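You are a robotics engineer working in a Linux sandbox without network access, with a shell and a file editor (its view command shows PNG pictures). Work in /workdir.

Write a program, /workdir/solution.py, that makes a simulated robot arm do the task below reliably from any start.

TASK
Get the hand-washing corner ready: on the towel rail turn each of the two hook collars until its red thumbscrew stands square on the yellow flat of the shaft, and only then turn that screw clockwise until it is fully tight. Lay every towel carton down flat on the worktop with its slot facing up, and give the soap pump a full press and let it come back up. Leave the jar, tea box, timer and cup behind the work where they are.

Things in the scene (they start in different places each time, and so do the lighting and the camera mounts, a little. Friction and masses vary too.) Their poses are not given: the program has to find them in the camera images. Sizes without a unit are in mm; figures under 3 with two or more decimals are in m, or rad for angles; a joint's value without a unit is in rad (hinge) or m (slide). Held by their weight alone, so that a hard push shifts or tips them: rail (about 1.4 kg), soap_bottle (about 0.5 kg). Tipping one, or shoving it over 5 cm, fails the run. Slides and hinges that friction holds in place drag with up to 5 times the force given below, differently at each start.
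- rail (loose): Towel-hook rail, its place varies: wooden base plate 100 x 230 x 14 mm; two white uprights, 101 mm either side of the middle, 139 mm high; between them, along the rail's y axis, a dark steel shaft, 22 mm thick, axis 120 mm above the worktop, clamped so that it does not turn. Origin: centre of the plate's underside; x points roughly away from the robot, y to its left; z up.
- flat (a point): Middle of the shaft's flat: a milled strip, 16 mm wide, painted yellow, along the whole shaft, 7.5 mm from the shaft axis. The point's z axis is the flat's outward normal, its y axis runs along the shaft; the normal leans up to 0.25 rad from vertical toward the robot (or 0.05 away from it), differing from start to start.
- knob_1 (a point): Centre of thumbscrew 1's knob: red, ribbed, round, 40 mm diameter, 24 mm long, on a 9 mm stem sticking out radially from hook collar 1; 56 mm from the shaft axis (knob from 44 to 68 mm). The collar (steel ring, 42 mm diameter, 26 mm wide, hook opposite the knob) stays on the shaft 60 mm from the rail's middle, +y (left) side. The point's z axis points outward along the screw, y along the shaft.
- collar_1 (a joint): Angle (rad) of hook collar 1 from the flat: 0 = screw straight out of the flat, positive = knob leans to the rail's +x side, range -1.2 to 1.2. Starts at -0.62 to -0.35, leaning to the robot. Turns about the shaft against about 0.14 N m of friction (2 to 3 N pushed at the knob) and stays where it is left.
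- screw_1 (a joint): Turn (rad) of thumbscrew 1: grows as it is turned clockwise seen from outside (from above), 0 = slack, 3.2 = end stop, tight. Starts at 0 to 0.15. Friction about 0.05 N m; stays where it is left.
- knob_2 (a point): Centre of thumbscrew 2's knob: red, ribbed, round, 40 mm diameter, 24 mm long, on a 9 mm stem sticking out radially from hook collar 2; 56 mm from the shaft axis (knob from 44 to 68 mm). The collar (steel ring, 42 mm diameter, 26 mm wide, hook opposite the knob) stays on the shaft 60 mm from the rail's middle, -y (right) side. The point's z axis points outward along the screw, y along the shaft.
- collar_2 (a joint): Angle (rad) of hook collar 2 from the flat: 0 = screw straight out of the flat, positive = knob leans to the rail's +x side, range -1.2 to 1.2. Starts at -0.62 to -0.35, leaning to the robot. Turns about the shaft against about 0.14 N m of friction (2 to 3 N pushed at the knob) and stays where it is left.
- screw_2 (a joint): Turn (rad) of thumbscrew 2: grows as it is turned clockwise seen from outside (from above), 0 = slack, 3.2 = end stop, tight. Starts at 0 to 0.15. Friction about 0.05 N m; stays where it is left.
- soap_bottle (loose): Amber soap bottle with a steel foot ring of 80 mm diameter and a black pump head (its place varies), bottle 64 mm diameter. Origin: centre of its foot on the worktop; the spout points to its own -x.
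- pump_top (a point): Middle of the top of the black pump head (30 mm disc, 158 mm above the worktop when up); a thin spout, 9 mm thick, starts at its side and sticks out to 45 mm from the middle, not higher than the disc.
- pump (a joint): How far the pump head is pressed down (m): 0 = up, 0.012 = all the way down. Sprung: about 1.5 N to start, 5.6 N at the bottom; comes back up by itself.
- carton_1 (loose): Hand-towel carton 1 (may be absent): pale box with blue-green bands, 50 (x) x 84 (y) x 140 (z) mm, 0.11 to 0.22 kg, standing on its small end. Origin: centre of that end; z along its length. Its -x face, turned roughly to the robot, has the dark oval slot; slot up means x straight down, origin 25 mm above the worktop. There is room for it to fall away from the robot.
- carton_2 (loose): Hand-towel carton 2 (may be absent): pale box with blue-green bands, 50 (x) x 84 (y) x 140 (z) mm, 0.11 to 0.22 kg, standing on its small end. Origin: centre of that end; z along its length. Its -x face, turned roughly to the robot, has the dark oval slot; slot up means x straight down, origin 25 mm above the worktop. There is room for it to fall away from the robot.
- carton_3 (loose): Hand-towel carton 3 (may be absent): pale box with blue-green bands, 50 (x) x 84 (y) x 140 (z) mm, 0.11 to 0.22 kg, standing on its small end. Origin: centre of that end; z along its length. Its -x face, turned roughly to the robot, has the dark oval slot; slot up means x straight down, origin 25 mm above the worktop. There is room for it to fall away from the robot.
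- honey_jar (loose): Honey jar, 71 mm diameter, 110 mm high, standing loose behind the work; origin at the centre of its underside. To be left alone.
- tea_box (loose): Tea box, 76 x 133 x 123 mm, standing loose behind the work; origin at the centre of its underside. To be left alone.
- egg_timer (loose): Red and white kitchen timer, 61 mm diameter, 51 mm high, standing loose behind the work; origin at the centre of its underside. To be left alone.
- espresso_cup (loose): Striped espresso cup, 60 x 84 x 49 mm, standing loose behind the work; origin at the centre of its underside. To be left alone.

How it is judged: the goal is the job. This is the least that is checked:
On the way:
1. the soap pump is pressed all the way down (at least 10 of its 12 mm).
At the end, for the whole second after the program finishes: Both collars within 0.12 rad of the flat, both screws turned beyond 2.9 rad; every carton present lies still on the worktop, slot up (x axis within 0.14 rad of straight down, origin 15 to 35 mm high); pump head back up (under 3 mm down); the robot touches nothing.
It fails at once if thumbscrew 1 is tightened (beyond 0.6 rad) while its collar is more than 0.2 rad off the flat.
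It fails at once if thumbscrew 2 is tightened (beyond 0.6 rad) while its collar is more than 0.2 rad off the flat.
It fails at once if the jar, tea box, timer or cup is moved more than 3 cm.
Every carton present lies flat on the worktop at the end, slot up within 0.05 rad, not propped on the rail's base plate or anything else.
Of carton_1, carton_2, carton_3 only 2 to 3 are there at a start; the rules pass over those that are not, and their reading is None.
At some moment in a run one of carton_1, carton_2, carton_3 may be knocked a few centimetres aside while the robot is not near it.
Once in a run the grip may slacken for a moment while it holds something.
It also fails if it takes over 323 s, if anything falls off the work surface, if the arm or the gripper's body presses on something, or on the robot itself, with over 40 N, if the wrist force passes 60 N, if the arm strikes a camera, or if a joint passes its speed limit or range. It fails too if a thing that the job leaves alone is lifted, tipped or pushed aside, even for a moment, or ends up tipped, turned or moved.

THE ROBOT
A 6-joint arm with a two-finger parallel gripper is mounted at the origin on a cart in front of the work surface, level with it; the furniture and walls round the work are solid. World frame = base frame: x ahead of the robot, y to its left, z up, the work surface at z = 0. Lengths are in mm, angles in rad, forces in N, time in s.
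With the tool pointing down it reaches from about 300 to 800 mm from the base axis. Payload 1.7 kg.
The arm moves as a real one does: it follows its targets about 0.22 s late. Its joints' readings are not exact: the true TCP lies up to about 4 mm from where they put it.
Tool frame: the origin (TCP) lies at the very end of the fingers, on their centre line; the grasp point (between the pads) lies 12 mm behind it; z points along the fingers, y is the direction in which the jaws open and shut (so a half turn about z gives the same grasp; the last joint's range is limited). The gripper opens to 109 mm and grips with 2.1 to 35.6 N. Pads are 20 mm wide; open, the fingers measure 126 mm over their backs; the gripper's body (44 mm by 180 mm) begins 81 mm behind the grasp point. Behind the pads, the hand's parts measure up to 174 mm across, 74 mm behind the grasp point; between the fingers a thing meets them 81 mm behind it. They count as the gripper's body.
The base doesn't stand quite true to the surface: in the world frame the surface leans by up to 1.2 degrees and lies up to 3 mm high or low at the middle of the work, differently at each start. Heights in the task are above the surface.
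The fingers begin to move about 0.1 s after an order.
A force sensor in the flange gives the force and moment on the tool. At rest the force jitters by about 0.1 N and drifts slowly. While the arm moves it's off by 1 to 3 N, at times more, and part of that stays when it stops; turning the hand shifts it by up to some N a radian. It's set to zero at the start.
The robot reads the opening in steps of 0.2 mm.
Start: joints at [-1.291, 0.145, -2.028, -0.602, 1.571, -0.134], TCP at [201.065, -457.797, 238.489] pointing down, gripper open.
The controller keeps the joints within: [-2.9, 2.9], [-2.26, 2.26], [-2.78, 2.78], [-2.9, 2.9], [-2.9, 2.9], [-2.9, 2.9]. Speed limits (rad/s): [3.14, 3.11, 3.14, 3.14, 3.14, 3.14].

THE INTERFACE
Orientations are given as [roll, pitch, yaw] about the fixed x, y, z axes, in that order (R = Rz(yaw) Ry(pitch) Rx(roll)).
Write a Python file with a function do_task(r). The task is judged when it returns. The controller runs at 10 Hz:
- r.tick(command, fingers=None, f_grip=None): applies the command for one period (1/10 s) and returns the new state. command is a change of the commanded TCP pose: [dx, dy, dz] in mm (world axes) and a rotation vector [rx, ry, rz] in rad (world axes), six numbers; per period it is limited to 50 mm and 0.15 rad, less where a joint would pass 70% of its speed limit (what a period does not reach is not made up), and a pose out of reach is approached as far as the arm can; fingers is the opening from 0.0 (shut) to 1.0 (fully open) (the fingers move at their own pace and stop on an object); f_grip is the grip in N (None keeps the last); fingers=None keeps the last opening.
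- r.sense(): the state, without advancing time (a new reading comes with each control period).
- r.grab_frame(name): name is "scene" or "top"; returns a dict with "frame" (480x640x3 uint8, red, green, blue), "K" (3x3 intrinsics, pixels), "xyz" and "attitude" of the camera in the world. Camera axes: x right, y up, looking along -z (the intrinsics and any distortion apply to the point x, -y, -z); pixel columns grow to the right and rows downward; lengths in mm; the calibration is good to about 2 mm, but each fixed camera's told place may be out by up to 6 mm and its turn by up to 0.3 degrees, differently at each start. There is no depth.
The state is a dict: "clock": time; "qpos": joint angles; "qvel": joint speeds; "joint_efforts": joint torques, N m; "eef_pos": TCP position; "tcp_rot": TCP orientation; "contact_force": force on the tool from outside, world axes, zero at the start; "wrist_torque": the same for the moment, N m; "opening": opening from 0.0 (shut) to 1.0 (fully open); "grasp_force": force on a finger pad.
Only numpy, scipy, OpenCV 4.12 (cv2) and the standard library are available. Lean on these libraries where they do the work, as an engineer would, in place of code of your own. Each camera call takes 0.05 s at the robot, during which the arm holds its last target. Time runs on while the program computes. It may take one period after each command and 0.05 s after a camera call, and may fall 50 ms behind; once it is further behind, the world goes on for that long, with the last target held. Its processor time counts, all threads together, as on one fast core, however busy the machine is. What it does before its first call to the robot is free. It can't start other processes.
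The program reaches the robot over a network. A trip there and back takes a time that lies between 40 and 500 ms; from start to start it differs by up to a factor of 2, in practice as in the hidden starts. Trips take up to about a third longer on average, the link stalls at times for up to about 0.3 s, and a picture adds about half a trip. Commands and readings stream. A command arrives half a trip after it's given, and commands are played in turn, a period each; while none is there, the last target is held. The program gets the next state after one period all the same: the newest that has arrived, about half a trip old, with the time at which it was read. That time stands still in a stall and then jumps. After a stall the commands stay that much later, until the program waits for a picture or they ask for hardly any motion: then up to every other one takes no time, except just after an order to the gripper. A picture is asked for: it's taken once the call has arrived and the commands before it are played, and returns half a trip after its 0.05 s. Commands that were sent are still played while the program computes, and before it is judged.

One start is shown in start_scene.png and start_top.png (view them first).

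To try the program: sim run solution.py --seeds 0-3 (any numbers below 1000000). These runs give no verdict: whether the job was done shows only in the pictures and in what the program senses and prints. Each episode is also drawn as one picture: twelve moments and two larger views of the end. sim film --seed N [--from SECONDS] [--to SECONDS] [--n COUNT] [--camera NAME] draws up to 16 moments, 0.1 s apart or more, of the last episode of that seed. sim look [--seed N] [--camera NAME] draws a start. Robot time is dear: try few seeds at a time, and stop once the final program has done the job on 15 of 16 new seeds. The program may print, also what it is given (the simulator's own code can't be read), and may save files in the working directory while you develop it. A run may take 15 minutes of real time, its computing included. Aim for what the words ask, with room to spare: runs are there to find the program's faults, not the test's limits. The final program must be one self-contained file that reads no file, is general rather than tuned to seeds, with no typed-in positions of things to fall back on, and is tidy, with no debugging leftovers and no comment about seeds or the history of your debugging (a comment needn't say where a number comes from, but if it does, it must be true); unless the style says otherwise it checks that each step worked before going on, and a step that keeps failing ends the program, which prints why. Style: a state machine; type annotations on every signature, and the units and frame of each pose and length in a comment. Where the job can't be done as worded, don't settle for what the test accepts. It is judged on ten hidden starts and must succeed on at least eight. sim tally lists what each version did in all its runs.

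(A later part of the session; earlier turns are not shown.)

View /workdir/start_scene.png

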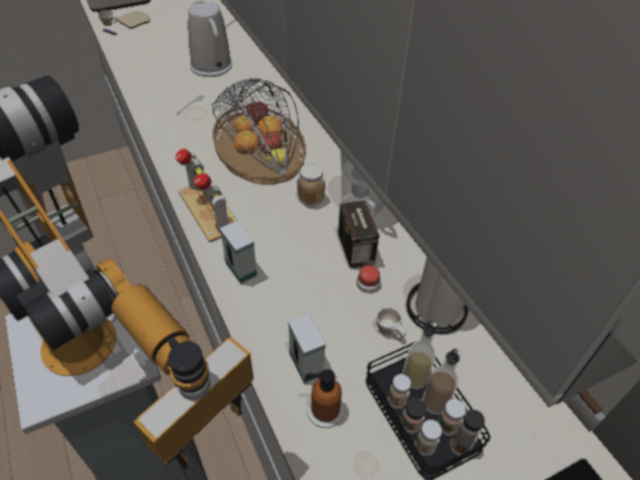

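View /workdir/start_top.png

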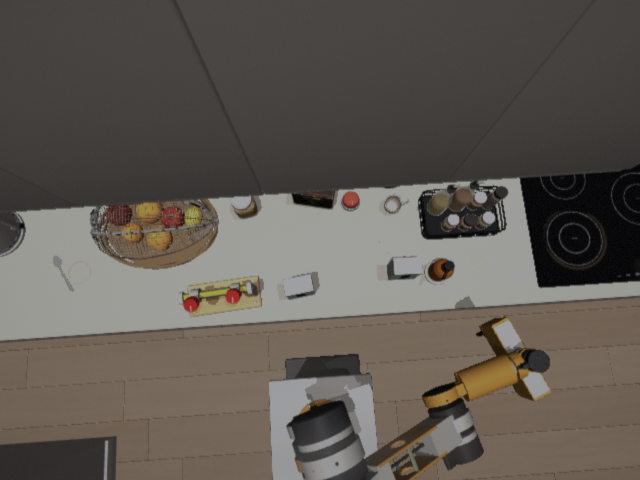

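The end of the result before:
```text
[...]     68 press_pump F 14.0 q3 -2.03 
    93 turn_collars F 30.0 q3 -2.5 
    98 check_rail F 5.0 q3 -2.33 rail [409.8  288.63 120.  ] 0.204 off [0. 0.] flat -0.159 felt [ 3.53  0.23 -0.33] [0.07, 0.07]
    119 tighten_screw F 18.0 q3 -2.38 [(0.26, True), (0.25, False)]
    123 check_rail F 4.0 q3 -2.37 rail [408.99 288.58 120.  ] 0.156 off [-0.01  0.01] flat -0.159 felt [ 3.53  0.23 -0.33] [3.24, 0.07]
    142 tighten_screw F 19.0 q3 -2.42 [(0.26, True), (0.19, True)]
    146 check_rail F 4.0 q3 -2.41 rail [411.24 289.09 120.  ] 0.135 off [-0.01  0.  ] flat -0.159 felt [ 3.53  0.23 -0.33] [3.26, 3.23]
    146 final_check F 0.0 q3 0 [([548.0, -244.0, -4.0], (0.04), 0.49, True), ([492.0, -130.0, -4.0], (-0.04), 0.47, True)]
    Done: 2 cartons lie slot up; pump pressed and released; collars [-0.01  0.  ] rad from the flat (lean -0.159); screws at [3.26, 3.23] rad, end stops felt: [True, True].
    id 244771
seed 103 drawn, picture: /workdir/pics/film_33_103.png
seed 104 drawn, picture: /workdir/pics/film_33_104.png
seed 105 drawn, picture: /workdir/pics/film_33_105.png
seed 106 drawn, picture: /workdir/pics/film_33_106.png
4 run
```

```bash
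cd /workdir; python3 - <<'E'
import pickle,numpy as np,cv2
np.set_printoptions(precision=1,suppress=True,linewidth=170)
for k,(a,b) in ((295727,(68,97)),(244771,(68,93)),(268840,(75,103))):
    T,S=pickle.load(open(f'data/r{k}.pkl','rb'));T=T[(T[:,0]>a)&(T[:,0]<b)&(T[:,14]>.5)];print(k)
    for r in T[::5]:print(round(r[0],1),r[1:4],r[1:4]-r[4:7],r[7:10],r[13:15])
T,S=pickle.load(open('data/r244771.pkl','rb'));print([(round(s[0],1),s[1]) for s in S])
cv2.imwrite('pics/a.png',np.vstack([np.hstack([S[i][2]['frame'][...,::-1] for i in p]) for p in ((4,5),(-2,-1))]))
E
```

View /workdir/pics/a.png

```text
295727
78.8 [405.3 374.2 156. ] [0. 0. 0.] [-5.1 -2.5 -2.2] [39.9 10. ]
79.3 [405.3 374.2 156. ] [-0.2  0.  -0.2] [-5.1 -2.4 -2.1] [39.5 32. ]
79.8 [405.7 374.2 155.9] [-3.1  0.2 -3.1] [-13.4  -2.6   9.1] [39.5 32.1]
80.3 [409.3 374.3 158.6] [-3.4  0.3 -3.1] [-13.3  -4.1  10.3] [39.5 32.1]
80.8 [413.6 374.3 161.7] [-3.2  0.4 -2.3] [-12.6  -4.5  13.3] [39.5 32.1]
81.3 [417.6 374.5 163.8] [-3.4  0.7 -2.1] [-12.1  -4.1  14.7] [39.5 32.1]
81.8 [422.  374.4 165.9] [-3.6  0.7 -1.6] [-13.   -5.6  16.3] [39.5 32.1]
82.3 [425.3 373.8 167.5] [-4.5  0.2 -0.8] [-3.6 -1.   1.8] [39.5 32. ]
82.8 [430.  373.7 168.7] [-0.1  0.1  0.3] [-4.7 -2.8  5.5] [39.5 32. ]
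83.3 [430.5 373.6 168.8] [0.4 0.1 0.4] [-2.9 -1.8  4.5] [39.5 32.1]
83.8 [430.5 373.6 168.8] [0.3 0.1 0.4] [-3.4 -1.8  4.8] [39.9 13.5]
91.5 [401.6 254.3 155.5] [0.3 0.1 0.5] [-3.4 -2.3  0. ] [39.5 32. ]
92.0 [401.7 254.2 155.5] [-2.3  0.1 -2. ] [-5.7 -1.7  3.1] [39.5 32. ]
92.5 [403.9 254.  157.6] [-3.7 -0.1 -2.8] [-9.2  0.1  9.8] [39.5 32.1]
93.0 [407.5 254.  160.4] [-4.1 -0.  -2.5] [-12.6  -2.3  12.1] [39.5 32.1]
93.5 [412.  253.9 163.2] [-3.7  0.  -1.7] [-14.6  -4.2  16.3] [39.5 32. ]
94.0 [416.4 253.8 165.4] [-3.6  0.  -1.2] [-15.1  -5.6  19.3] [39.5 32. ]
94.6 [421.1 253.7 167.3] [-3.3  0.1 -0.6] [-14.7  -5.6  23.1] [39.5 32. ]
95.0 [425.5 253.7 168.6] [-1.6  0.1  0.2] [-15.1  -6.7  24.8] [39.5 32. ]
95.5 [427.8 253.3 169.6] [ 0.7 -0.3  1.1] [-1.6 -3.6  5.8] [39.5 32. ]
96.0 [427.9 253.3 169.6] [ 0.8 -0.3  1.1] [-1.2 -3.1  5.2] [39.5 32. ]
244771
77.6 [376.4 336.6 160.3] [0.4 0.1 0.6] [-0.5 -5.6  4.7] [39.9 10. ]
78.1 [376.4 336.6 160.3] [0.1 0.1 0.4] [-0.1 -5.7  5.4] [39.5 32. ]
78.6 [377.1 336.7 160.4] [-2.8 -0.6 -1.6] [-8.3 -5.6 19.4] [39.5 32. ]
79.0 [380.9 337.6 162.5] [-3.1 -0.6 -1.4] [-9.4 -6.7 20.8] [39.5 32. ]
79.5 [385.  338.5 164.2] [-3.2 -0.5 -1.1] [-9.4 -7.1 21.8] [39.5 32. ]
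80.1 [390.  339.6 165.9] [-2.6 -0.3 -0.5] [-9.8 -8.4 26.1] [39.5 32. ]
80.5 [393.7 340.2 167.2] [-0.6 -0.2  0.5] [ 2.  -2.7  6.6] [39.5 32. ]
81.1 [394.8 340.3 167.4] [ 0.5 -0.   0.7] [ 2.2 -3.1  6.6] [39.5 32. ]
81.6 [394.8 340.3 167.4] [ 0.5 -0.   0.8] [ 2.  -2.9  6.7] [39.5 32. ]
88.7 [401.5 219.1 160.7] [ 0.1 -0.   0.6] [-1.6 -6.   5.9] [39.5 32. ]
89.2 [401.5 219.2 160.7] [-1.4 -0.4 -0.4] [-3.4 -6.5  8.2] [39.5 32. ]
89.7 [404.7 219.6 161.8] [-2.3 -0.7 -1.3] [-6.6 -6.2 13.9] [39.5 31.9]
90.2 [409.  220.6 163.9] [-2.2 -0.7 -0.8] [-8.  -8.1 14.6] [39.5 31.9]
90.6 [413.1 221.4 165.6] [-2.4 -0.7 -0.4] [-6.8 -8.7 17.5] [39.5 31.9]
91.2 [418.1 222.4 167.1] [-0.9 -0.5  0.4] [-8.1 -8.8 19.9] [39.5 31.9]
91.7 [421.2 223.  167.7] [2.2 0.2 1.1] [-7.8 -9.3 21. ] [39.5 31.9]
92.2 [421.3 223.1 167.7] [2.2 0.2 1. ] [-8.1 -9.5 21.4] [39.5 31.9]
268840
85.3 [382.4 324.8 154.4] [ 0.  -0.   0.1] [-1.1  2.7 -0.6] [41.3  1.9]
85.8 [382.6 324.9 154.8] [0.2 0.1 0.4] [-1.4  1.9 -0.2] [39.5 32. ]
86.2 [382.8 324.8 154.6] [-2.5 -1.  -1.7] [-7.3  2.3 12.6] [39.5 32. ]
86.8 [386.3 326.1 156.9] [-3.  -1.1 -1.5] [-11.5   0.7  13. ] [39.5 32. ]
87.3 [390.7 327.6 159.2] [-2.7 -0.9 -0.8] [-12.6  -1.1  15.2] [39.5 32. ]
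87.8 [395.2 329.1 161. ] [-2.5 -0.8 -0.3] [-12.8  -2.1  19.1] [39.5 32. ]
88.3 [399.8 330.7 162.3] [-2.2 -0.6  0.3] [-14.2  -2.9  22.7] [39.5 32. ]
88.8 [403.  331.5 162.8] [-3.5 -1.2  0.5] [-7.4 -1.7  7.5] [39.5 32. ]
89.3 [406.9 332.8 163.1] [-0.5 -0.3  0.8] [-8.2 -0.6  9. ] [39.5 32. ]
89.8 [407.2 332.9 163.1] [-0.2 -0.2  0.8] [-7.1 -0.4  8.8] [39.5 32. ]
90.2 [407.1 332.9 163. ] [-0.3 -0.1  0.6] [-6.6  0.1  2. ] [40.2  1.2]
97.5 [421.8 211.6 155.9] [0.2 0.1 0.3] [-3.2  0.2 -1.6] [39.5 32. ]
98.0 [422.2 211.4 155.8] [-2.4 -1.  -1.5] [-9.3  0.8  8. ] [39.5 32. ]
98.6 [426.5 212.9 158.3] [-2.1 -0.8 -0.9] [-5.3  0.   3.5] [39.5 32. ]
99.0 [430.7 214.3 160.3] [-2.1 -0.8 -0.3] [-6.5 -0.   5.2] [39.5 32. ]
99.6 [435.5 215.8 162.1] [-1.5 -0.6  0.4] [-7.  -0.6  8.9] [39.5 32. ]
100.1 [440.3 217.4 163.3] [-1.  -0.5  1.1] [-8.5 -1.6  9.8] [39.5 32. ]
100.5 [444.8 218.9 164.1] [ 0.1 -0.2  1.7] [-8.6 -1.5 13.4] [39.5 32. ]
101.1 [447.4 219.7 164.2] [2.7 0.7 1.9] [-8.5 -1.1 11.2] [39.5 32. ]
101.6 [447.4 219.7 164.2] [2.6 0.7 1.9] [-8.9 -1.1 11.7] [39.5 32. ]
[(0.0, 0), (0.0, 1), (2.9, 1), (9.9, 1), (19.0, 0), (19.0, 1), (50.5, 0), (50.5, 1), (97.7, 0), (97.7, 1), (123.5, 0), (123.5, 1), (146.3, 0), (146.3, 1), (146.3, 0), (146.3, 1)]
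```

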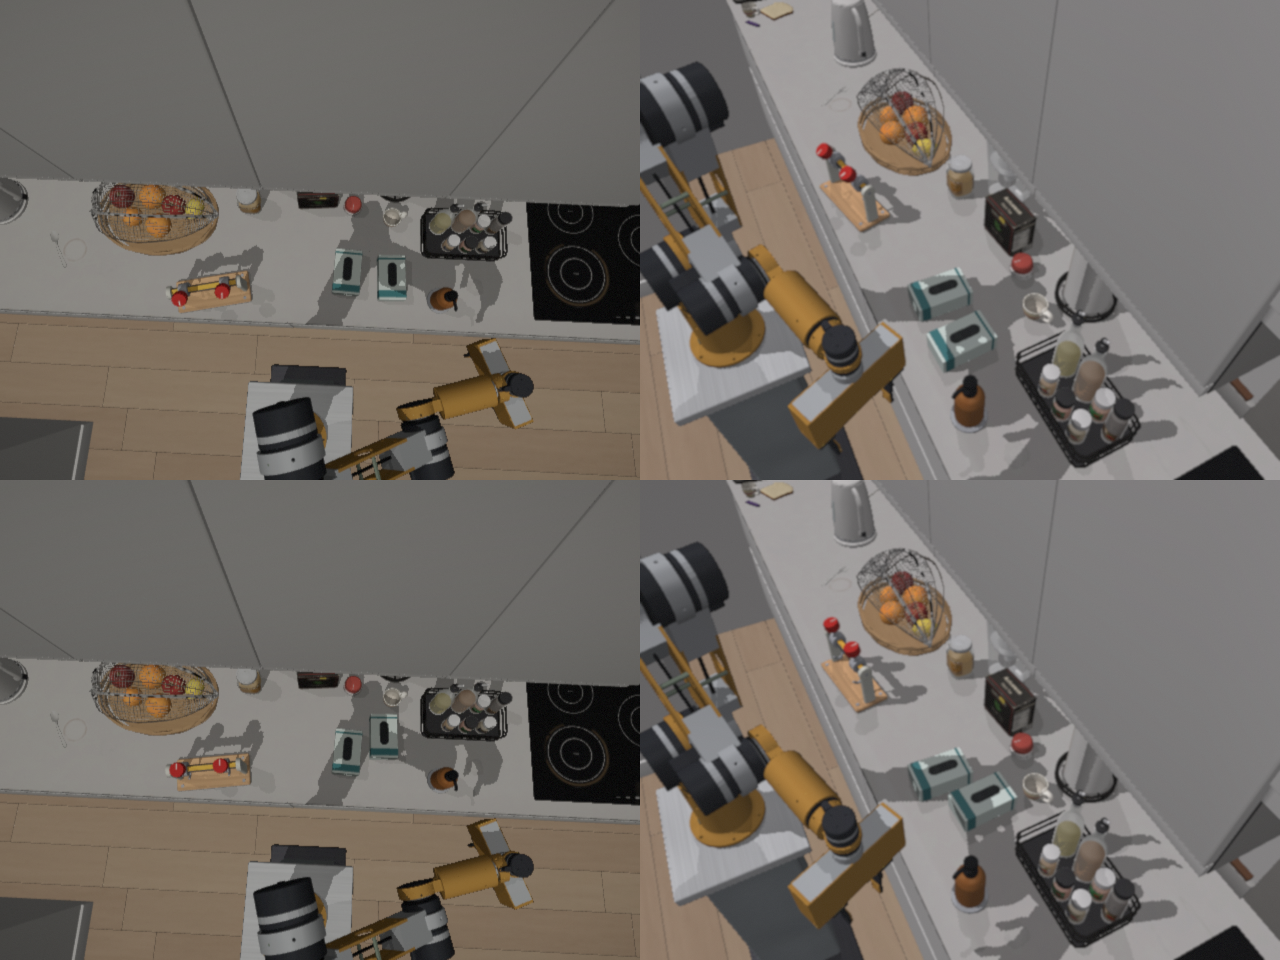

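```bash
cd /workdir; wc solution.py; cat -n solution.py | sed -n 1,520p
```

```bash
cd /workdir; cat -n solution.py | sed -n 521,1200p; cat dev/wrap.py; cat dev/tv.py
```

```text
 1116  6838 55654 solution.py
     1	"""Get the hand-washing corner ready: towel cartons, soap pump, hook collars and thumbscrews.
     2	
     3	Lengths are in mm, angles in rad, forces in N and moments in N m. "World" is the robot's base
     4	frame. The rail frame has its origin in the middle of the shaft's axis, y along the shaft and z up.
     5	A "lean" is an angle about the shaft from vertical, positive to the rail's +x side.
     6	"""
     7	from __future__ import annotations
     8	
     9	from collections import Counter
    10	from dataclasses import dataclass, replace
    11	from enum import Enum, auto
    12	from functools import cached_property
    13	from itertools import permutations, product
    14	from typing import Any, Callable, Sequence
    15	
    16	import cv2
    17	import numpy as np
    18	from scipy.linalg import block_diag
    19	from scipy.ndimage import uniform_filter1d
    20	from scipy.optimize import least_squares, minimize
    21	from scipy.spatial.transform import Rotation
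    22	from scipy.special import ndtr
    23	
    24	Vec = np.ndarray
    25	
    26	# The things, as the task describes them.
    27	SHAFT_HEIGHT = 120.0                    # mm, shaft axis above the worktop
    28	SHAFT_WIDTH = 22.0                      # mm
    29	FLAT_RADIUS = 7.5                       # mm, shaft axis to the flat
    30	FLAT_LEANS = (-0.25, 0.05)              # rad, range of the flat's lean
    31	COLLAR_START = (-0.62, -0.35)           # rad, range of a collar's first angle from the flat
    32	COLLAR_Y = (60.0, -60.0)                # mm, rail frame
    33	KNOB_RADIUS = 56.0                      # mm, shaft axis to a knob's centre
    34	KNOB_WIDTH = 40.0                       # mm
    35	SCREW_STOP = 3.2                        # rad from slack
    36	PLATE = np.array([100.0, 230.0])        # mm, the base plate along the rail's x and y
    37	CARTON = np.array([50.0, 84.0, 140.0])  # mm, along the carton's x, y and z
    38	PUMP_HEIGHT = 158.0                     # mm, pump head above the worktop
    39	BOTTLE_FOOT = 80.0                      # mm
    40	
    41	# Sizes as the sensors show them.
    42	SHAFT_OUTLINE = 10.55                   # mm, half the shaft's width in the view from above
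    43	SHAFT_GAP = 17.0                        # mm between the pads when they are shut on the shaft
    44	SLOT_OFFSET = 6.0                       # mm, carton's middle to its slot's, along the carton's z
    45	HAND = np.array([42.0, 180.0, 79.0])    # mm, the gripper's body along the tool's x, y and z
    46	
    47	# The robot.
    48	CAMERAS = ("top", "scene")
    49	PERIOD = 0.1                            # s
    50	REACH = (300.0, 800.0)                  # mm from the base axis, tool pointing down
    51	MAX_OPENING = 109.0                     # mm
    52	PAD_DEPTH = 12.0                        # mm, TCP to the grasp point along the fingers
    53	HAND_BEGINS = 93.0                      # mm, TCP to the gripper's body
    54	WRIST_RANGE = 2.8                       # rad, last joint, short of its limit
    55	
    56	# How the work is done.
    57	TRAVEL_HEIGHT = 230.0                   # mm, TCP, world: clear of the knobs and the pump
    58	ACROSS = np.pi / 2                      # rad of tool spin that puts the jaws across the shaft
    59	SLANT = 0.55                            # rad the hand leans along the shaft to turn a collar
    60	SWING = 0.55                            # rad the hand tips a carton before letting it pivot
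    61	LIGHT_GRIP, PIVOT_GRIP, GRIP, FIRM_GRIP = 2.1, 7.0, 20.0, 32.0  # N
    62	HOLD_DOWN = 16.0                        # N on a knob while it is turned
    63	STOP_MOMENT = 0.12                      # N m above a screw's running drag
    64	COLLAR_LAG = 0.015                      # rad a gripped collar trails the hand
    65	COLLAR_TOLERANCE = 0.045                # rad from the flat
    66	
    67	# The twelve edges of a box with corners at -1 and 1.
    68	EDGE_MIDDLES = np.array([p for p in product((-1, 0, 1), repeat=3) if p.count(0) == 1], float)
    69	EDGE_DIRECTIONS = 1.0 - np.abs(EDGE_MIDDLES)
    70	
    71	
    72	class StepFailed(Exception):
    73	    """A step did not have the effect it should have had."""
    74	
    75	
    76	# ---------------------------------------------------------------- geometry
    77	
    78	def rot_x(angle: float) -> Rotation:
    79	    return Rotation.from_rotvec([angle, 0.0, 0.0])
    80	
    81	
    82	def rot_y(angle: float) -> Rotation:
    83	    return Rotation.from_rotvec([0.0, angle, 0.0])
    84	
    85	
    86	def rot_z(angle: float) -> Rotation:
    87	    return Rotation.from_rotvec([0.0, 0.0, angle])
    88	
    89	
    90	def ring(radius: float, height: float, count: int = 12) -> Vec:
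    91	    """Points (mm) on a level circle about the z axis."""
    92	    turn = np.linspace(0.0, 2 * np.pi, count, endpoint=False)
    93	    return np.column_stack([radius * np.cos(turn), radius * np.sin(turn), np.full(count, height)])
    94	
    95	
    96	@dataclass
    97	class Box:
    98	    """A rectangle on the worktop."""
    99	    centre: Vec   # mm, world x and y
   100	    size: Vec     # mm, along its own x and y
   101	    yaw: float    # rad about world z
   102	
   103	    def axes(self) -> Vec:
   104	        return rot_z(self.yaw).as_matrix()[:2, :2].T
   105	
   106	    def gap(self, other: Box) -> float:
   107	        """Widest separation (mm) along the sides' normals; negative if the two overlap."""
   108	        own, others = self.axes(), other.axes()
   109	        normals = np.vstack([own, others])
   110	        extent = (np.abs(normals @ own.T) @ self.size + np.abs(normals @ others.T) @ other.size) / 2
   111	        return float(np.max(np.abs(normals @ (self.centre - other.centre)) - extent))
   112	
   113	
   114	@dataclass
   115	class Rail:
   116	    centre: Vec   # middle of the shaft's axis, mm, world
   117	    yaw: float    # rad about world z
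   118	    leans: Vec    # of the two screws, rad
   119	
   120	    def frame(self, lean: float = 0.0) -> Rotation:
   121	        """The rail's axes in the world, turned by lean (rad) about the shaft."""
   122	        return rot_z(self.yaw) * rot_y(lean)
   123	
   124	    def point(self, along: float, radius: float, lean: float = 0.0) -> Vec:
   125	        """The point (mm, world) along (mm) the shaft and radius (mm) from it at lean (rad)."""
   126	        return self.centre + self.frame(lean).apply([0.0, along, radius])
   127	
   128	    def knob(self, index: int) -> Vec:
   129	        """Centre of a knob, mm, world."""
   130	        return self.point(COLLAR_Y[index], KNOB_RADIUS, self.leans[index])
   131	
   132	
   133	@dataclass
   134	class Strip:
   135	    """The yellow flat in the view from above."""
   136	    ends: Vec     # two pixels on its middle line
   137	    lean: float   # rad
   138	    error: float  # standard error of the lean, rad
   139	
   140	
   141	@dataclass
   142	class Carton:
   143	    base: Vec     # middle of the face it rests on, mm, world
   144	    yaw: float    # rad about world z
   145	    lying: bool
   146	    score: float = 0.0
   147	
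   148	    @property
   149	    def size(self) -> Vec:
   150	        """Extent (mm) away from the robot, sideways and upward."""
   151	        return CARTON[::-1] if self.lying else CARTON
   152	
   153	    def footprint(self) -> Box:
   154	        return Box(self.base[:2], self.size[:2], self.yaw)
   155	
   156	
   157	# ---------------------------------------------------------------- pictures
   158	
   159	class View:
   160	    """One calibrated picture. Points are in mm in the world, pixels are (column, row)."""
   161	
   162	    def __init__(self, shot: dict[str, Any], shift: Vec) -> None:
   163	        """shift (mm, world) corrects the camera's told place."""
   164	        frame = shot["frame"].astype(np.float32)
   165	        pixels = frame[::4, ::4].reshape(-1, 3)
   166	        grey = pixels.mean(axis=1)
   167	        black, bright = np.percentile(grey, [0.3, 85.0])
   168	        white = np.median(pixels[grey >= bright], axis=0)
   169	        # Haze and tint removed: black is 0 and the pale worktop about 200.
   170	        self.rgb = (200.0 * np.clip(frame - black, 0.0, None) / (white - black)).astype(np.float32)
   171	        self.K = np.asarray(shot["K"], float)
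   172	        self.origin = np.asarray(shot["xyz"], float) + shift  # mm, world
   173	        self.axes = Rotation.from_euler("xyz", shot["attitude"]).as_matrix() * [1, -1, -1]
   174	
   175	    @cached_property
   176	    def log_rgb(self) -> Vec:
   177	        return np.log(cv2.GaussianBlur(self.rgb, (0, 0), 0.5) + 25.0)
   178	
   179	    def project(self, points: Vec) -> Vec:
   180	        image = (points - self.origin) @ (self.axes @ self.K.T)
   181	        return image[..., :2] / image[..., 2:]
   182	
   183	    def ray(self, pixel: Vec) -> Vec:
   184	        """Unit direction (world) in which the pixel looks."""
   185	        direction = self.axes @ np.linalg.solve(self.K, [pixel[0], pixel[1], 1.0])
   186	        return direction / np.linalg.norm(direction)
   187	
   188	    def on_plane(self, pixel: Vec, height: float) -> Vec:
   189	        """The point (mm, world) that the pixel shows at height (mm)."""
   190	        direction = self.ray(pixel)
   191	        return self.origin + direction * (height - self.origin[2]) / direction[2]
   192	
   193	    def miss(self, pixel: Vec, point: Vec) -> Vec:
   194	        """Shortest vector (mm, world) from the pixel's ray to the point."""
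   195	        direction, offset = self.ray(pixel), point - self.origin
   196	        return offset - direction * (offset @ direction)
   197	
   198	    def pixel_size(self, point: Vec) -> float:
   199	        """Width (mm) of a pixel at the point."""
   200	        return float((point - self.origin) @ self.axes[:, 2] / self.K[0, 0])
   201	
   202	    def sample(self, image: Vec, points: Vec) -> Vec:
   203	        """Interpolated values of an image of this view at the points."""
   204	        pixels = self.project(points).astype(np.float32)
   205	        grid = pixels.reshape(-1, pixels.shape[-2], 2)
   206	        values = cv2.remap(image, grid, None, cv2.INTER_LINEAR, borderMode=cv2.BORDER_REPLICATE)
   207	        return values.reshape(pixels.shape[:-1] + image.shape[2:])
   208	
   209	
   210	def level_grid(height: float, step: float) -> Vec:
   211	    """Points (mm, world) step (mm) apart at height (mm), over the part of the world in reach."""
   212	    x, y = np.meshgrid(np.arange(REACH[0] - 80.0, REACH[1], step), np.arange(-600.0, 600.0, step), indexing="ij")
   213	    return np.dstack([x, y, np.full_like(x, height)])
   214	
   215	
   216	def triangulate(views: Sequence[View], pixels: Sequence[Vec]) -> tuple[Vec, float]:
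   217	    """The point (mm, world) nearest to two rays, and the gap (mm) between them."""
   218	    a, b = (view.ray(pixel) for view, pixel in zip(views, pixels))
   219	    s, t = np.linalg.lstsq(np.column_stack([a, -b]), views[1].origin - views[0].origin, rcond=None)[0]
   220	    p, q = views[0].origin + s * a, views[1].origin + t * b
   221	    return (p + q) / 2, float(np.linalg.norm(p - q))
   222	
   223	
   224	def outline_score(view: View, base: Vec, size: Vec, yaw: float) -> float:
   225	    """Mean contrast (0 to 1) across the visible edges of an upright box.
   226	
   227	    base is the middle of its underside (mm, world), size is in mm and yaw in rad about world z.
   228	    """
   229	    half, turn = size / 2, rot_z(yaw).as_matrix()
   230	    centre = base + [0.0, 0.0, half[2]]
   231	    visible = (EDGE_MIDDLES * ((view.origin - centre) @ turn) > half).any(axis=1)
   232	    points = EDGE_MIDDLES[visible, None] + np.linspace(-0.85, 0.85, 12)[:, None] * EDGE_DIRECTIONS[visible, None]
   233	    pixels = view.project(centre + points * half @ turn.T)
   234	    run = pixels[:, -1] - pixels[:, 0]
   235	    length = np.linalg.norm(run, axis=1) + 1e-9
   236	    normal = (run[:, ::-1] * [1, -1] / length[:, None])[:, None]
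   237	    sides = [cv2.remap(view.log_rgb, (pixels + k * normal).astype(np.float32), None, cv2.INTER_LINEAR)
   238	             for k in (-1.0, 1.0)]
   239	    contrast = np.linalg.norm(sides[0] - sides[1], axis=2)
   240	    return float(np.average((contrast / (contrast + 0.3)).mean(axis=1), weights=length))
   241	
   242	
   243	def hand_offset(view: View, tcp: Vec, tool: Rotation) -> Vec:
   244	    """Level shift (mm, world) from where the downward hand is at tcp (mm, world) to where it is seen."""
   245	    base, yaw = tcp + [0.0, 0.0, HAND_BEGINS], float(tool.as_euler("xyz")[2])
   246	
   247	    def cost(shift: Vec) -> float:
   248	        return -outline_score(view, base + np.append(shift, 0.0), HAND, yaw)
   249	
   250	    start = min(np.array(list(product(np.arange(-18.0, 19.0, 2.0), repeat=2))), key=cost)
   251	    options = {"initial_simplex": np.vstack([start, start + np.eye(2)]), "xatol": 0.2}
   252	    fit = minimize(cost, start, method="Nelder-Mead", options=options)
   253	    if -fit.fun < 0.35:
   254	        raise StepFailed("the hand is not in view")
   255	    return np.append(fit.x, 0.0)
   256	
   257	
   258	# ---------------------------------------------------------------- seeing the rail
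   259	
   260	def red_patches(view: View) -> list[Vec]:
   261	    """Centre pixels of the red patches that are about as large as a knob."""
   262	    zoom = 3
   263	    red, green, blue = cv2.split(view.rgb)
   264	    redness = (red - 1.7 * np.maximum(green, blue)) / (red + 20.0)
   265	    mask = cv2.resize(redness, None, fx=zoom, fy=zoom, interpolation=cv2.INTER_LINEAR) > 0.03
   266	    contours = cv2.findContours(mask.astype(np.uint8), cv2.RETR_EXTERNAL, cv2.CHAIN_APPROX_SIMPLE)[0]
   267	    moments = [cv2.moments(cv2.convexHull(contour)) for contour in contours]
   268	    return [(np.array([m["m10"], m["m01"]]) / m["m00"] + 0.5) / zoom - 0.5
   269	            for m in moments if 70.0 < m["m00"] / zoom ** 2 < 330.0]
   270	
   271	
   272	def find_knobs(views: Sequence[View]) -> list[Sequence[Vec]]:
   273	    """The pixels of the left and of the right knob's centre in each view."""
   274	    knobs = []
   275	    for pixels in product(*map(red_patches, views)):
   276	        point, gap = triangulate(views, pixels)
   277	        if gap < 30.0 and abs(point[2] - SHAFT_HEIGHT - 0.85 * KNOB_RADIUS) < 45.0:
   278	            knobs.append((point, pixels))
   279	    pairs = [(abs(np.linalg.norm(a[0] - b[0]) - 2 * COLLAR_Y[0]), i, j)
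   280	             for (i, a), (j, b) in permutations(enumerate(knobs), 2) if a[0][1] - b[0][1] > COLLAR_Y[0]]
   281	    if not pairs or min(pairs)[0] > 15.0:
   282	        raise StepFailed("the two red knobs are not in view")
   283	    return [knobs[i][1] for i in min(pairs)[1:]]
   284	
   285	
   286	def yellowness(rgb: Vec) -> Vec:
   287	    warm = np.minimum(rgb[..., 0], rgb[..., 1])
< truncated lines 289-295 >
...m along the shaft, its half width and its
   295	    middle's distances to the shaft's near and far outline; last, the blur in pixels.
   296	    """
   297	    channels = rgb @ np.array([[1.0, 0.0, -1.0], [-0.5, 1.0, -0.5], [1 / 3, 1 / 3, 1 / 3]]).T
   298	    knots, spacing = np.linspace(along.min(), along.max(), 11, retstep=True)
   299	    hats = np.clip(1.0 - np.abs(along[:, None] - knots) / spacing, 0.0, None)
   300	    # Wood and paint may change colour along the shaft; the steel is grey and alike on both sides.
   301	    smooth = [0.1 * np.diff(np.eye(len(knots)), axis=0)] * 3
   302	    priors = [block_diag(10.0 * np.eye(2), *smooth)] * 2 + [block_diag([[3.0, -3.0]], *smooth)]
   303	
   304	    def misfit(p: Vec, weights: Vec) -> Vec:
   305	        past = [ndtr((across - p[0] - p[1] * along - edge) / (p[5] * pixel)) for edge in (-p[3], -p[2], p[2], p[4])]
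   306	        patches = (hats * part[:, None] for part in (1.0 - past[0], past[1] - past[2], past[3]))
   307	        basis = np.column_stack([past[0] - past[1], past[2] - past[3], *patches]) * weights[:, None]
   308	        errors = []
   309	        for values, prior in zip(channels.T * weights, priors):
   310	            colours = np.linalg.lstsq(np.vstack([basis, prior]), np.pad(values, (0, len(prior))), rcond=None)[0]
   311	            errors.append(basis @ colours - values)
   312	        return np.concatenate(errors)
   313	
   314	    fit, trust = np.array([0.0, 0.0, 7.5, 11.0, 11.0, 0.7]), np.ones(len(across))
   315	    for _ in range(3):
   316	        fit = least_squares(misfit, fit, args=(trust,), max_nfev=10, x_scale=[1.0, 0.03, 1.0, 1.0, 1.0, 1.0],
   317	                            bounds=([-4.0, -0.12, 6.0, 8.0, 8.0, 0.3], [4.0, 0.12, 8.0, 14.0, 14.0, 2.0])).x
   318	        error = np.linalg.norm(misfit(fit, trust).reshape(3, -1), axis=0) / trust
   319	        trust = 1.0 / np.hypot(1.0, error / (2.0 * np.median(error)))
   320	    return fit
   321	
   322	
   323	def fit_strip(top: View, rail: Rail) -> Strip:
   324	    """The yellow strip between the collars, given the rail's rough pose.
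   325	
   326	    A lean moves the strip across the shaft, so that one dark margin narrows and the other widens.
   327	    """
   328	    turn = rail.frame().as_matrix()
   329	    column, row = top.project(rail.centre).astype(int)
   330	    columns, rows = np.meshgrid(column + np.arange(-25, 26), row + np.arange(-25, 26))
   331	    rays = np.dstack([columns, rows, np.ones_like(rows)]) @ (turn.T @ top.axes @ np.linalg.inv(top.K)).T
   332	    eye = (top.origin - rail.centre) @ turn  # mm, rail frame
   333	    bearing = float(np.arctan2(eye[0], eye[2]))
   334	    sideways, _, facing = rot_y(bearing).as_matrix().T
   335	    hits = eye + rays * ((FLAT_RADIUS - eye @ facing) / (rays @ facing))[..., None]  # mm, rail frame
   336	    across, along = hits @ sideways, hits[..., 1]
   337	
   338	    rgb = top.rgb[rows, columns]
   339	    knob = cv2.dilate((rgb[..., 0] > 2.0 * rgb[..., 1] + 15.0).astype(np.uint8), np.ones((5, 5))) > 0
   340	    usable = (along > -27.0) & (along < 33.0) & ~knob
   341	    yellow = np.clip(yellowness(rgb) - 0.3, 0.0, None) * usable * (np.abs(across) < 20.0)
   342	    if yellow.sum() < 2.0:
   343	        raise StepFailed("the yellow flat is hidden")
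   344	    middle = np.average(across, weights=yellow)
   345	    across = across - middle
   346	    pixel = top.pixel_size(rail.centre)
   347	    inside = usable & (np.abs(across) < SHAFT_WIDTH / 2 + 2.0 * pixel)
   348	    shift, drift, _, near, far, _ = fit_profile(across[inside], along[inside], rgb[inside], pixel)
   349	    leans = bearing + np.array([near - SHAFT_OUTLINE, SHAFT_OUTLINE - far]) / FLAT_RADIUS
   350	
   351	    # A shadow beside the shaft passes for steel, so that side counts for less.
   352	    light = rgb.mean(axis=2)
   353	    levels = np.array([[np.median(light[usable & (np.abs(side * across - distance) < 2.0)])
   354	                        for distance in (15.5, 19.0)] for side in (-1, 1)])
   355	    shade = np.clip(0.92 - levels.min(axis=1) / max(levels.max(), 170.0), 0.0, None)
   356	    trust = 1.0 / (0.04 + 0.4 * shade) ** 2
   357	    line = np.array([FLAT_RADIUS * facing + (middle + shift + drift * y) * sideways + [0.0, y, 0.0]
   358	                     for y in (-30.0, 30.0)])  # mm, rail frame
   359	    return Strip(top.project(rail.centre + line @ turn.T), float(np.average(leans, weights=trust)),
   360	                 float(trust.sum() ** -0.5))
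   361	
   362	
   363	def find_rail(views: Sequence[View], flat: float) -> tuple[Rail, Strip]:
   364	    """The rail, fitted in the view from above to its knobs and to its strip at lean flat (rad)."""
   365	    top = views[0]
   366	    knobs = [pixels[0] for pixels in find_knobs(views)]
   367	    left, right = (top.on_plane(pixel, SHAFT_HEIGHT + 0.9 * KNOB_RADIUS) for pixel in knobs)
   368	    middle = np.append((left + right)[:2] / 2, SHAFT_HEIGHT + FLAT_RADIUS)  # mm, world
   369	    yaw = float(np.arctan2(right[0] - left[0], left[1] - right[1]))
   370	
   371	    # A first line for the strip: the middle of the yellow on cuts across the rail.
   372	    along, across = np.meshgrid(np.arange(-26.0, 29.0, 2.0), np.arange(-35.0, 75.0, 0.5), indexing="ij")
   373	    cuts = middle + np.dstack([across, along, np.zeros_like(along)]) @ rot_z(yaw).as_matrix().T
   374	    yellow = yellowness(top.sample(top.rgb, cuts))
   375	    profile = uniform_filter1d(yellow.mean(axis=0), 24)
   376	    peak = int(np.argmax(profile))
   377	    if profile[peak] < 0.3:
   378	        raise StepFailed("the yellow flat is not in view")
   379	    weight = np.clip(yellow - 0.7 * profile[peak], 0.0, None) * (np.abs(across - across[0, peak]) < 14.0) + 1e-9
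   380	    rough = top.project((cuts * weight[..., None]).sum(axis=1) / weight.sum(axis=1)[:, None])
   381	
   382	    def unpack(p: Vec) -> Rail:
   383	        return Rail(np.array([p[0], p[1], SHAFT_HEIGHT]), float(p[2]), p[3:].copy())
   384	
   385	    def residuals(p: Vec, line: Vec, trust: float) -> Vec:
   386	        rail = unpack(p)
   387	        a, b = top.project(np.array([rail.point(y, FLAT_RADIUS, flat) for y in COLLAR_Y]))
   388	        normal = np.array([a[1] - b[1], b[0] - a[0]]) / np.linalg.norm(b - a)
   389	        return np.concatenate([trust * (line - a) @ normal] + [top.project(rail.knob(k)) - knobs[k] for k in (0, 1)])
   390	
   391	    scale = [1.0, 1.0, 0.02, 0.02, 0.02]
   392	    fit = least_squares(residuals, [middle[0] + 15.0, middle[1], yaw, -0.3, -0.3], args=(rough, 0.5),
   393	                        loss="soft_l1", x_scale=scale).x
   394	    strip = fit_strip(top, unpack(fit))
   395	    return unpack(least_squares(residuals, fit, args=(strip.ends, 8.0), x_scale=scale).x), strip
   396	
   397	
   398	def likely_flat(strips: Sequence[Strip], leans: Vec) -> float:
   399	    """The flat's lean (rad): as seen, weighed against what the unturned screws' leans (rad) allow."""
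   400	    seen, error = np.mean([(strip.lean, strip.error) for strip in strips], axis=0)
   401	    grid = np.linspace(FLAT_LEANS[0] - 0.02, FLAT_LEANS[1] + 0.02, 69)
   402	    weight = (1.0 + ((grid - seen) / error) ** 2 / 5.0) ** -3
   403	    for collar in leans[:, None] - grid:
   404	        weight *= ndtr((collar - COLLAR_START[0]) / 0.03) * ndtr((COLLAR_START[1] - collar) / 0.03) + 1e-3
   405	    return float(np.average(grid, weights=weight))
   406	
   407	
   408	def pointer_turn(top: View, rail: Rail, index: int) -> float:
   409	    """Clockwise turn (rad) of the white pointer on a knob's face from the rail's -x side."""
   410	    turns = np.linspace(-1.5, 2 * np.pi - 1.5, 64, endpoint=False)
   411	    spokes = np.array([[[-r * np.cos(a), r * np.sin(a), 12.0] for r in (7.0, 10.0, 13.0)] for a in turns])
   412	    points = rail.knob(index) + spokes @ rail.frame(rail.leans[index]).as_matrix().T  # mm, world
   413	    white = top.sample(top.rgb, points)[..., 1:].mean(axis=(1, 2))
   414	    near = np.abs(turns - turns[np.argmax(white)]) < 0.6
   415	    return float(np.average(turns, weights=near * np.clip(white - (white.max() + np.median(white)) / 2, 1e-6, None)))
   416	
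   417	
   418	# ---------------------------------------------------------------- seeing the pump
   419	
   420	def find_pump(views: Sequence[View]) -> Vec:
   421	    """Middle of the pump head's top (mm, world): a black disc on an amber bottle."""
   422	    maps = []
   423	    for view in views:
   424	        red, green, blue = cv2.split(view.rgb)
   425	        warm = np.clip(((red - np.maximum(green, blue)) / (red + 25.0) - 0.07) / 0.1, 0.0, 1.0)
   426	        amber = warm * np.clip((green - blue) / (red + 25.0) / 0.06, 0.0, 1.0)
   427	        maps.append((amber, np.clip((160.0 - view.rgb.max(axis=2)) / 70.0, 0.0, 1.0) * (1.0 - warm)))
   428	
   429	    def contrast(view: View, image: Vec, places: Vec, radii: tuple[float, float], height: float) -> Vec:
   430	        """Mean on an inner less that on an outer ring (mm) at height (mm) over places (mm, world)."""
   431	        inner, outer = (view.sample(image, places[:, None] + ring(radius, height)).mean(axis=1) for radius in radii)
   432	        return np.clip(inner - outer, 0.0, None)
   433	
   434	    feet = level_grid(0.0, 5.0).reshape(-1, 3)
   435	    feet = feet[feet[:, 0] > REACH[0]]
   436	    score = np.prod([contrast(view, amber, feet, (22.0, 60.0), 55.0)
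   437	                     * contrast(view, black, feet, (9.0, 32.0), PUMP_HEIGHT - 4.0)
   438	                     for view, (amber, black) in zip(views, maps)], axis=0)
   439	    if score.max() < 0.06:
   440	        raise StepFailed("the soap pump is not in view")
   441	    feet = feet[np.argmax(score)] + np.array(list(product(range(-10, 11), range(-10, 11), [0])))
   442	    rim = contrast(views[0], maps[0][1], feet, (13.0, 20.0), PUMP_HEIGHT - 6.0)
   443	    return np.average(feet, axis=0, weights=rim >= 0.9 * rim.max()) + [0.0, 0.0, PUMP_HEIGHT]
   444	
   445	
   446	# ---------------------------------------------------------------- seeing the cartons
   447	
   448	def band_tint(view: View, carton: Carton) -> float:
   449	    """How blue-green (0: grey) the view is along the rims of the carton's two small ends."""
   450	    half, turn = carton.size / 2, rot_z(carton.yaw).as_matrix()
   451	    length = 0 if carton.lying else 2
   452	    centre = carton.base + [0.0, 0.0, half[2]]  # mm, world
   453	    facing = EDGE_MIDDLES * ((view.origin - centre) @ turn) > half
   454	    rims = (EDGE_MIDDLES[:, length] != 0) & np.delete(facing, length, axis=1).any(axis=1)
   455	    points = (EDGE_MIDDLES[rims, None] + np.linspace(-0.7, 0.7, 8)[:, None] * EDGE_DIRECTIONS[rims, None]) * half
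   456	    points[..., length] *= 0.9
   457	    red, green, blue = view.sample(view.rgb, centre + points @ turn.T).reshape(-1, 3).T
   458	    return float(np.mean((np.minimum(green, blue) - red) / (green + 20.0)))
   459	
   460	
   461	def distinct(cartons: Sequence[Carton], apart: float) -> list[Carton]:
   462	    """Best first, the cartons that lie more than apart (mm) from every better-scoring one."""
   463	    kept: list[Carton] = []
   464	    for carton in sorted(cartons, key=lambda c: -c.score):
   465	        if all(np.linalg.norm(carton.base[:2] - other.base[:2]) > apart for other in kept):
   466	            kept.append(carton)
   467	    return kept
   468	
   469	
   470	def fit_carton(views: Sequence[View], guess: Carton) -> Carton:
   471	    """Refine a carton's pose on both views, letting them disagree a little along world x."""
   472	    def unpack(p: Vec, side: float) -> Carton:
   473	        """p: shift in world x, y and z, turn at a 50 mm lever, half the disagreement (all mm)."""
   474	        return replace(guess, base=guess.base + p[:3] + [side * p[4], 0.0, 0.0], yaw=guess.yaw + p[3] / 50.0)
   475	
   476	    def cost(p: Vec) -> float:
   477	        poses = unpack(p, 1.0), unpack(p, -1.0)
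   478	        scores = [outline_score(view, pose.base, pose.size, pose.yaw) for view, pose in zip(views, poses)]
   479	        return -float(np.mean(scores)) + 1e-4 * p[2] ** 2 + 5e-4 * p[4] ** 2
   480	
   481	    fits = []
   482	    for height in (-5.0, 5.0):
   483	        start = np.array([0.0, 0.0, height, 0.0, 0.0])
   484	        options = {"initial_simplex": np.vstack([start, start + 3.0 * np.eye(5)]), "xatol": 0.3, "fatol": 2e-3}
   485	        fits.append(minimize(cost, start, method="Nelder-Mead", options=options))
   486	    best = min(fits, key=lambda fit: fit.fun)
   487	    return replace(unpack(best.x, 0.0), score=-float(best.fun))
   488	
   489	
   490	def confirm_cartons(views: Sequence[View], guesses: Sequence[Carton], least: float) -> list[Carton]:
   491	    """The fitted guesses that have an outline scoring at least least, and blue-green bands."""
   492	    fits = [fit_carton(views, guess) for guess in guesses if band_tint(views[1], guess) > -0.1]
   493	    return distinct([c for c in fits if c.score > least and band_tint(views[1], c) > 0.01], 60.0)
   494	
   495	
   496	def find_standing(views: Sequence[View]) -> list[Carton]:
   497	    """All cartons that stand on a small end: both views show the pale upper end's outline."""
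   498	    step = 2.5  # mm
   499	    plane = level_grid(CARTON[2], step)
   500	    images = [view.sample(view.log_rgb, plane) for view in views]
   501	    pale = [(image.min(axis=2) > np.log(135.0)).astype(np.float32) for image in images]
   502	    slopes = [[np.roll(image, 1, axis) - np.roll(image, -1, axis) for axis in (0, 1)] for image in images]
   503	    offsets = np.dstack(np.mgrid[-22:23, -22:23]) * step  # mm, world x and y
   504	    reachable = (np.hypot(plane[..., 0], plane[..., 1]) < REACH[1]) & (plane[..., 0] > REACH[0])
   505	    peaks = []
   506	    for yaw in np.linspace(-0.8, 0.8, 9):
   507	        axes = Box(np.zeros(2), CARTON[:2], yaw).axes().astype(np.float32)
   508	        past = np.abs(offsets @ axes.T) - CARTON[:2] / 2
   509	        face = (past < -5.0).all(axis=2) * 1.0
   510	        sides = [np.exp(-(past[..., k] / 3.0) ** 2) * (past[..., 1 - k] < 0.0) for k in (0, 1)]
   511	        score = reachable * 1.0
   512	        for light, (dx, dy) in zip(pale, slopes):
   513	            outline = np.zeros_like(light)
   514	            for (c, s), side in zip(axes, sides):
   515	                contrast = np.sqrt(cv2.transform((c * dx + s * dy) ** 2, np.ones((1, 3))))
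   516	                outline += cv2.filter2D(contrast / (contrast + 0.3), -1, side / side.sum()) / 2
   517	            filled = cv2.filter2D(light, -1, face / face.sum()) / 0.95
   518	            score *= cv2.dilate(outline * np.clip(filled, 0.0, 1.0) ** 3, np.ones((3, 3)))
   519	        score = cv2.GaussianBlur(score, (0, 0), 1.0)
   520	        best = (score >= cv2.dilate(score, np.ones((15, 15)))) & (score > 0.03)
```

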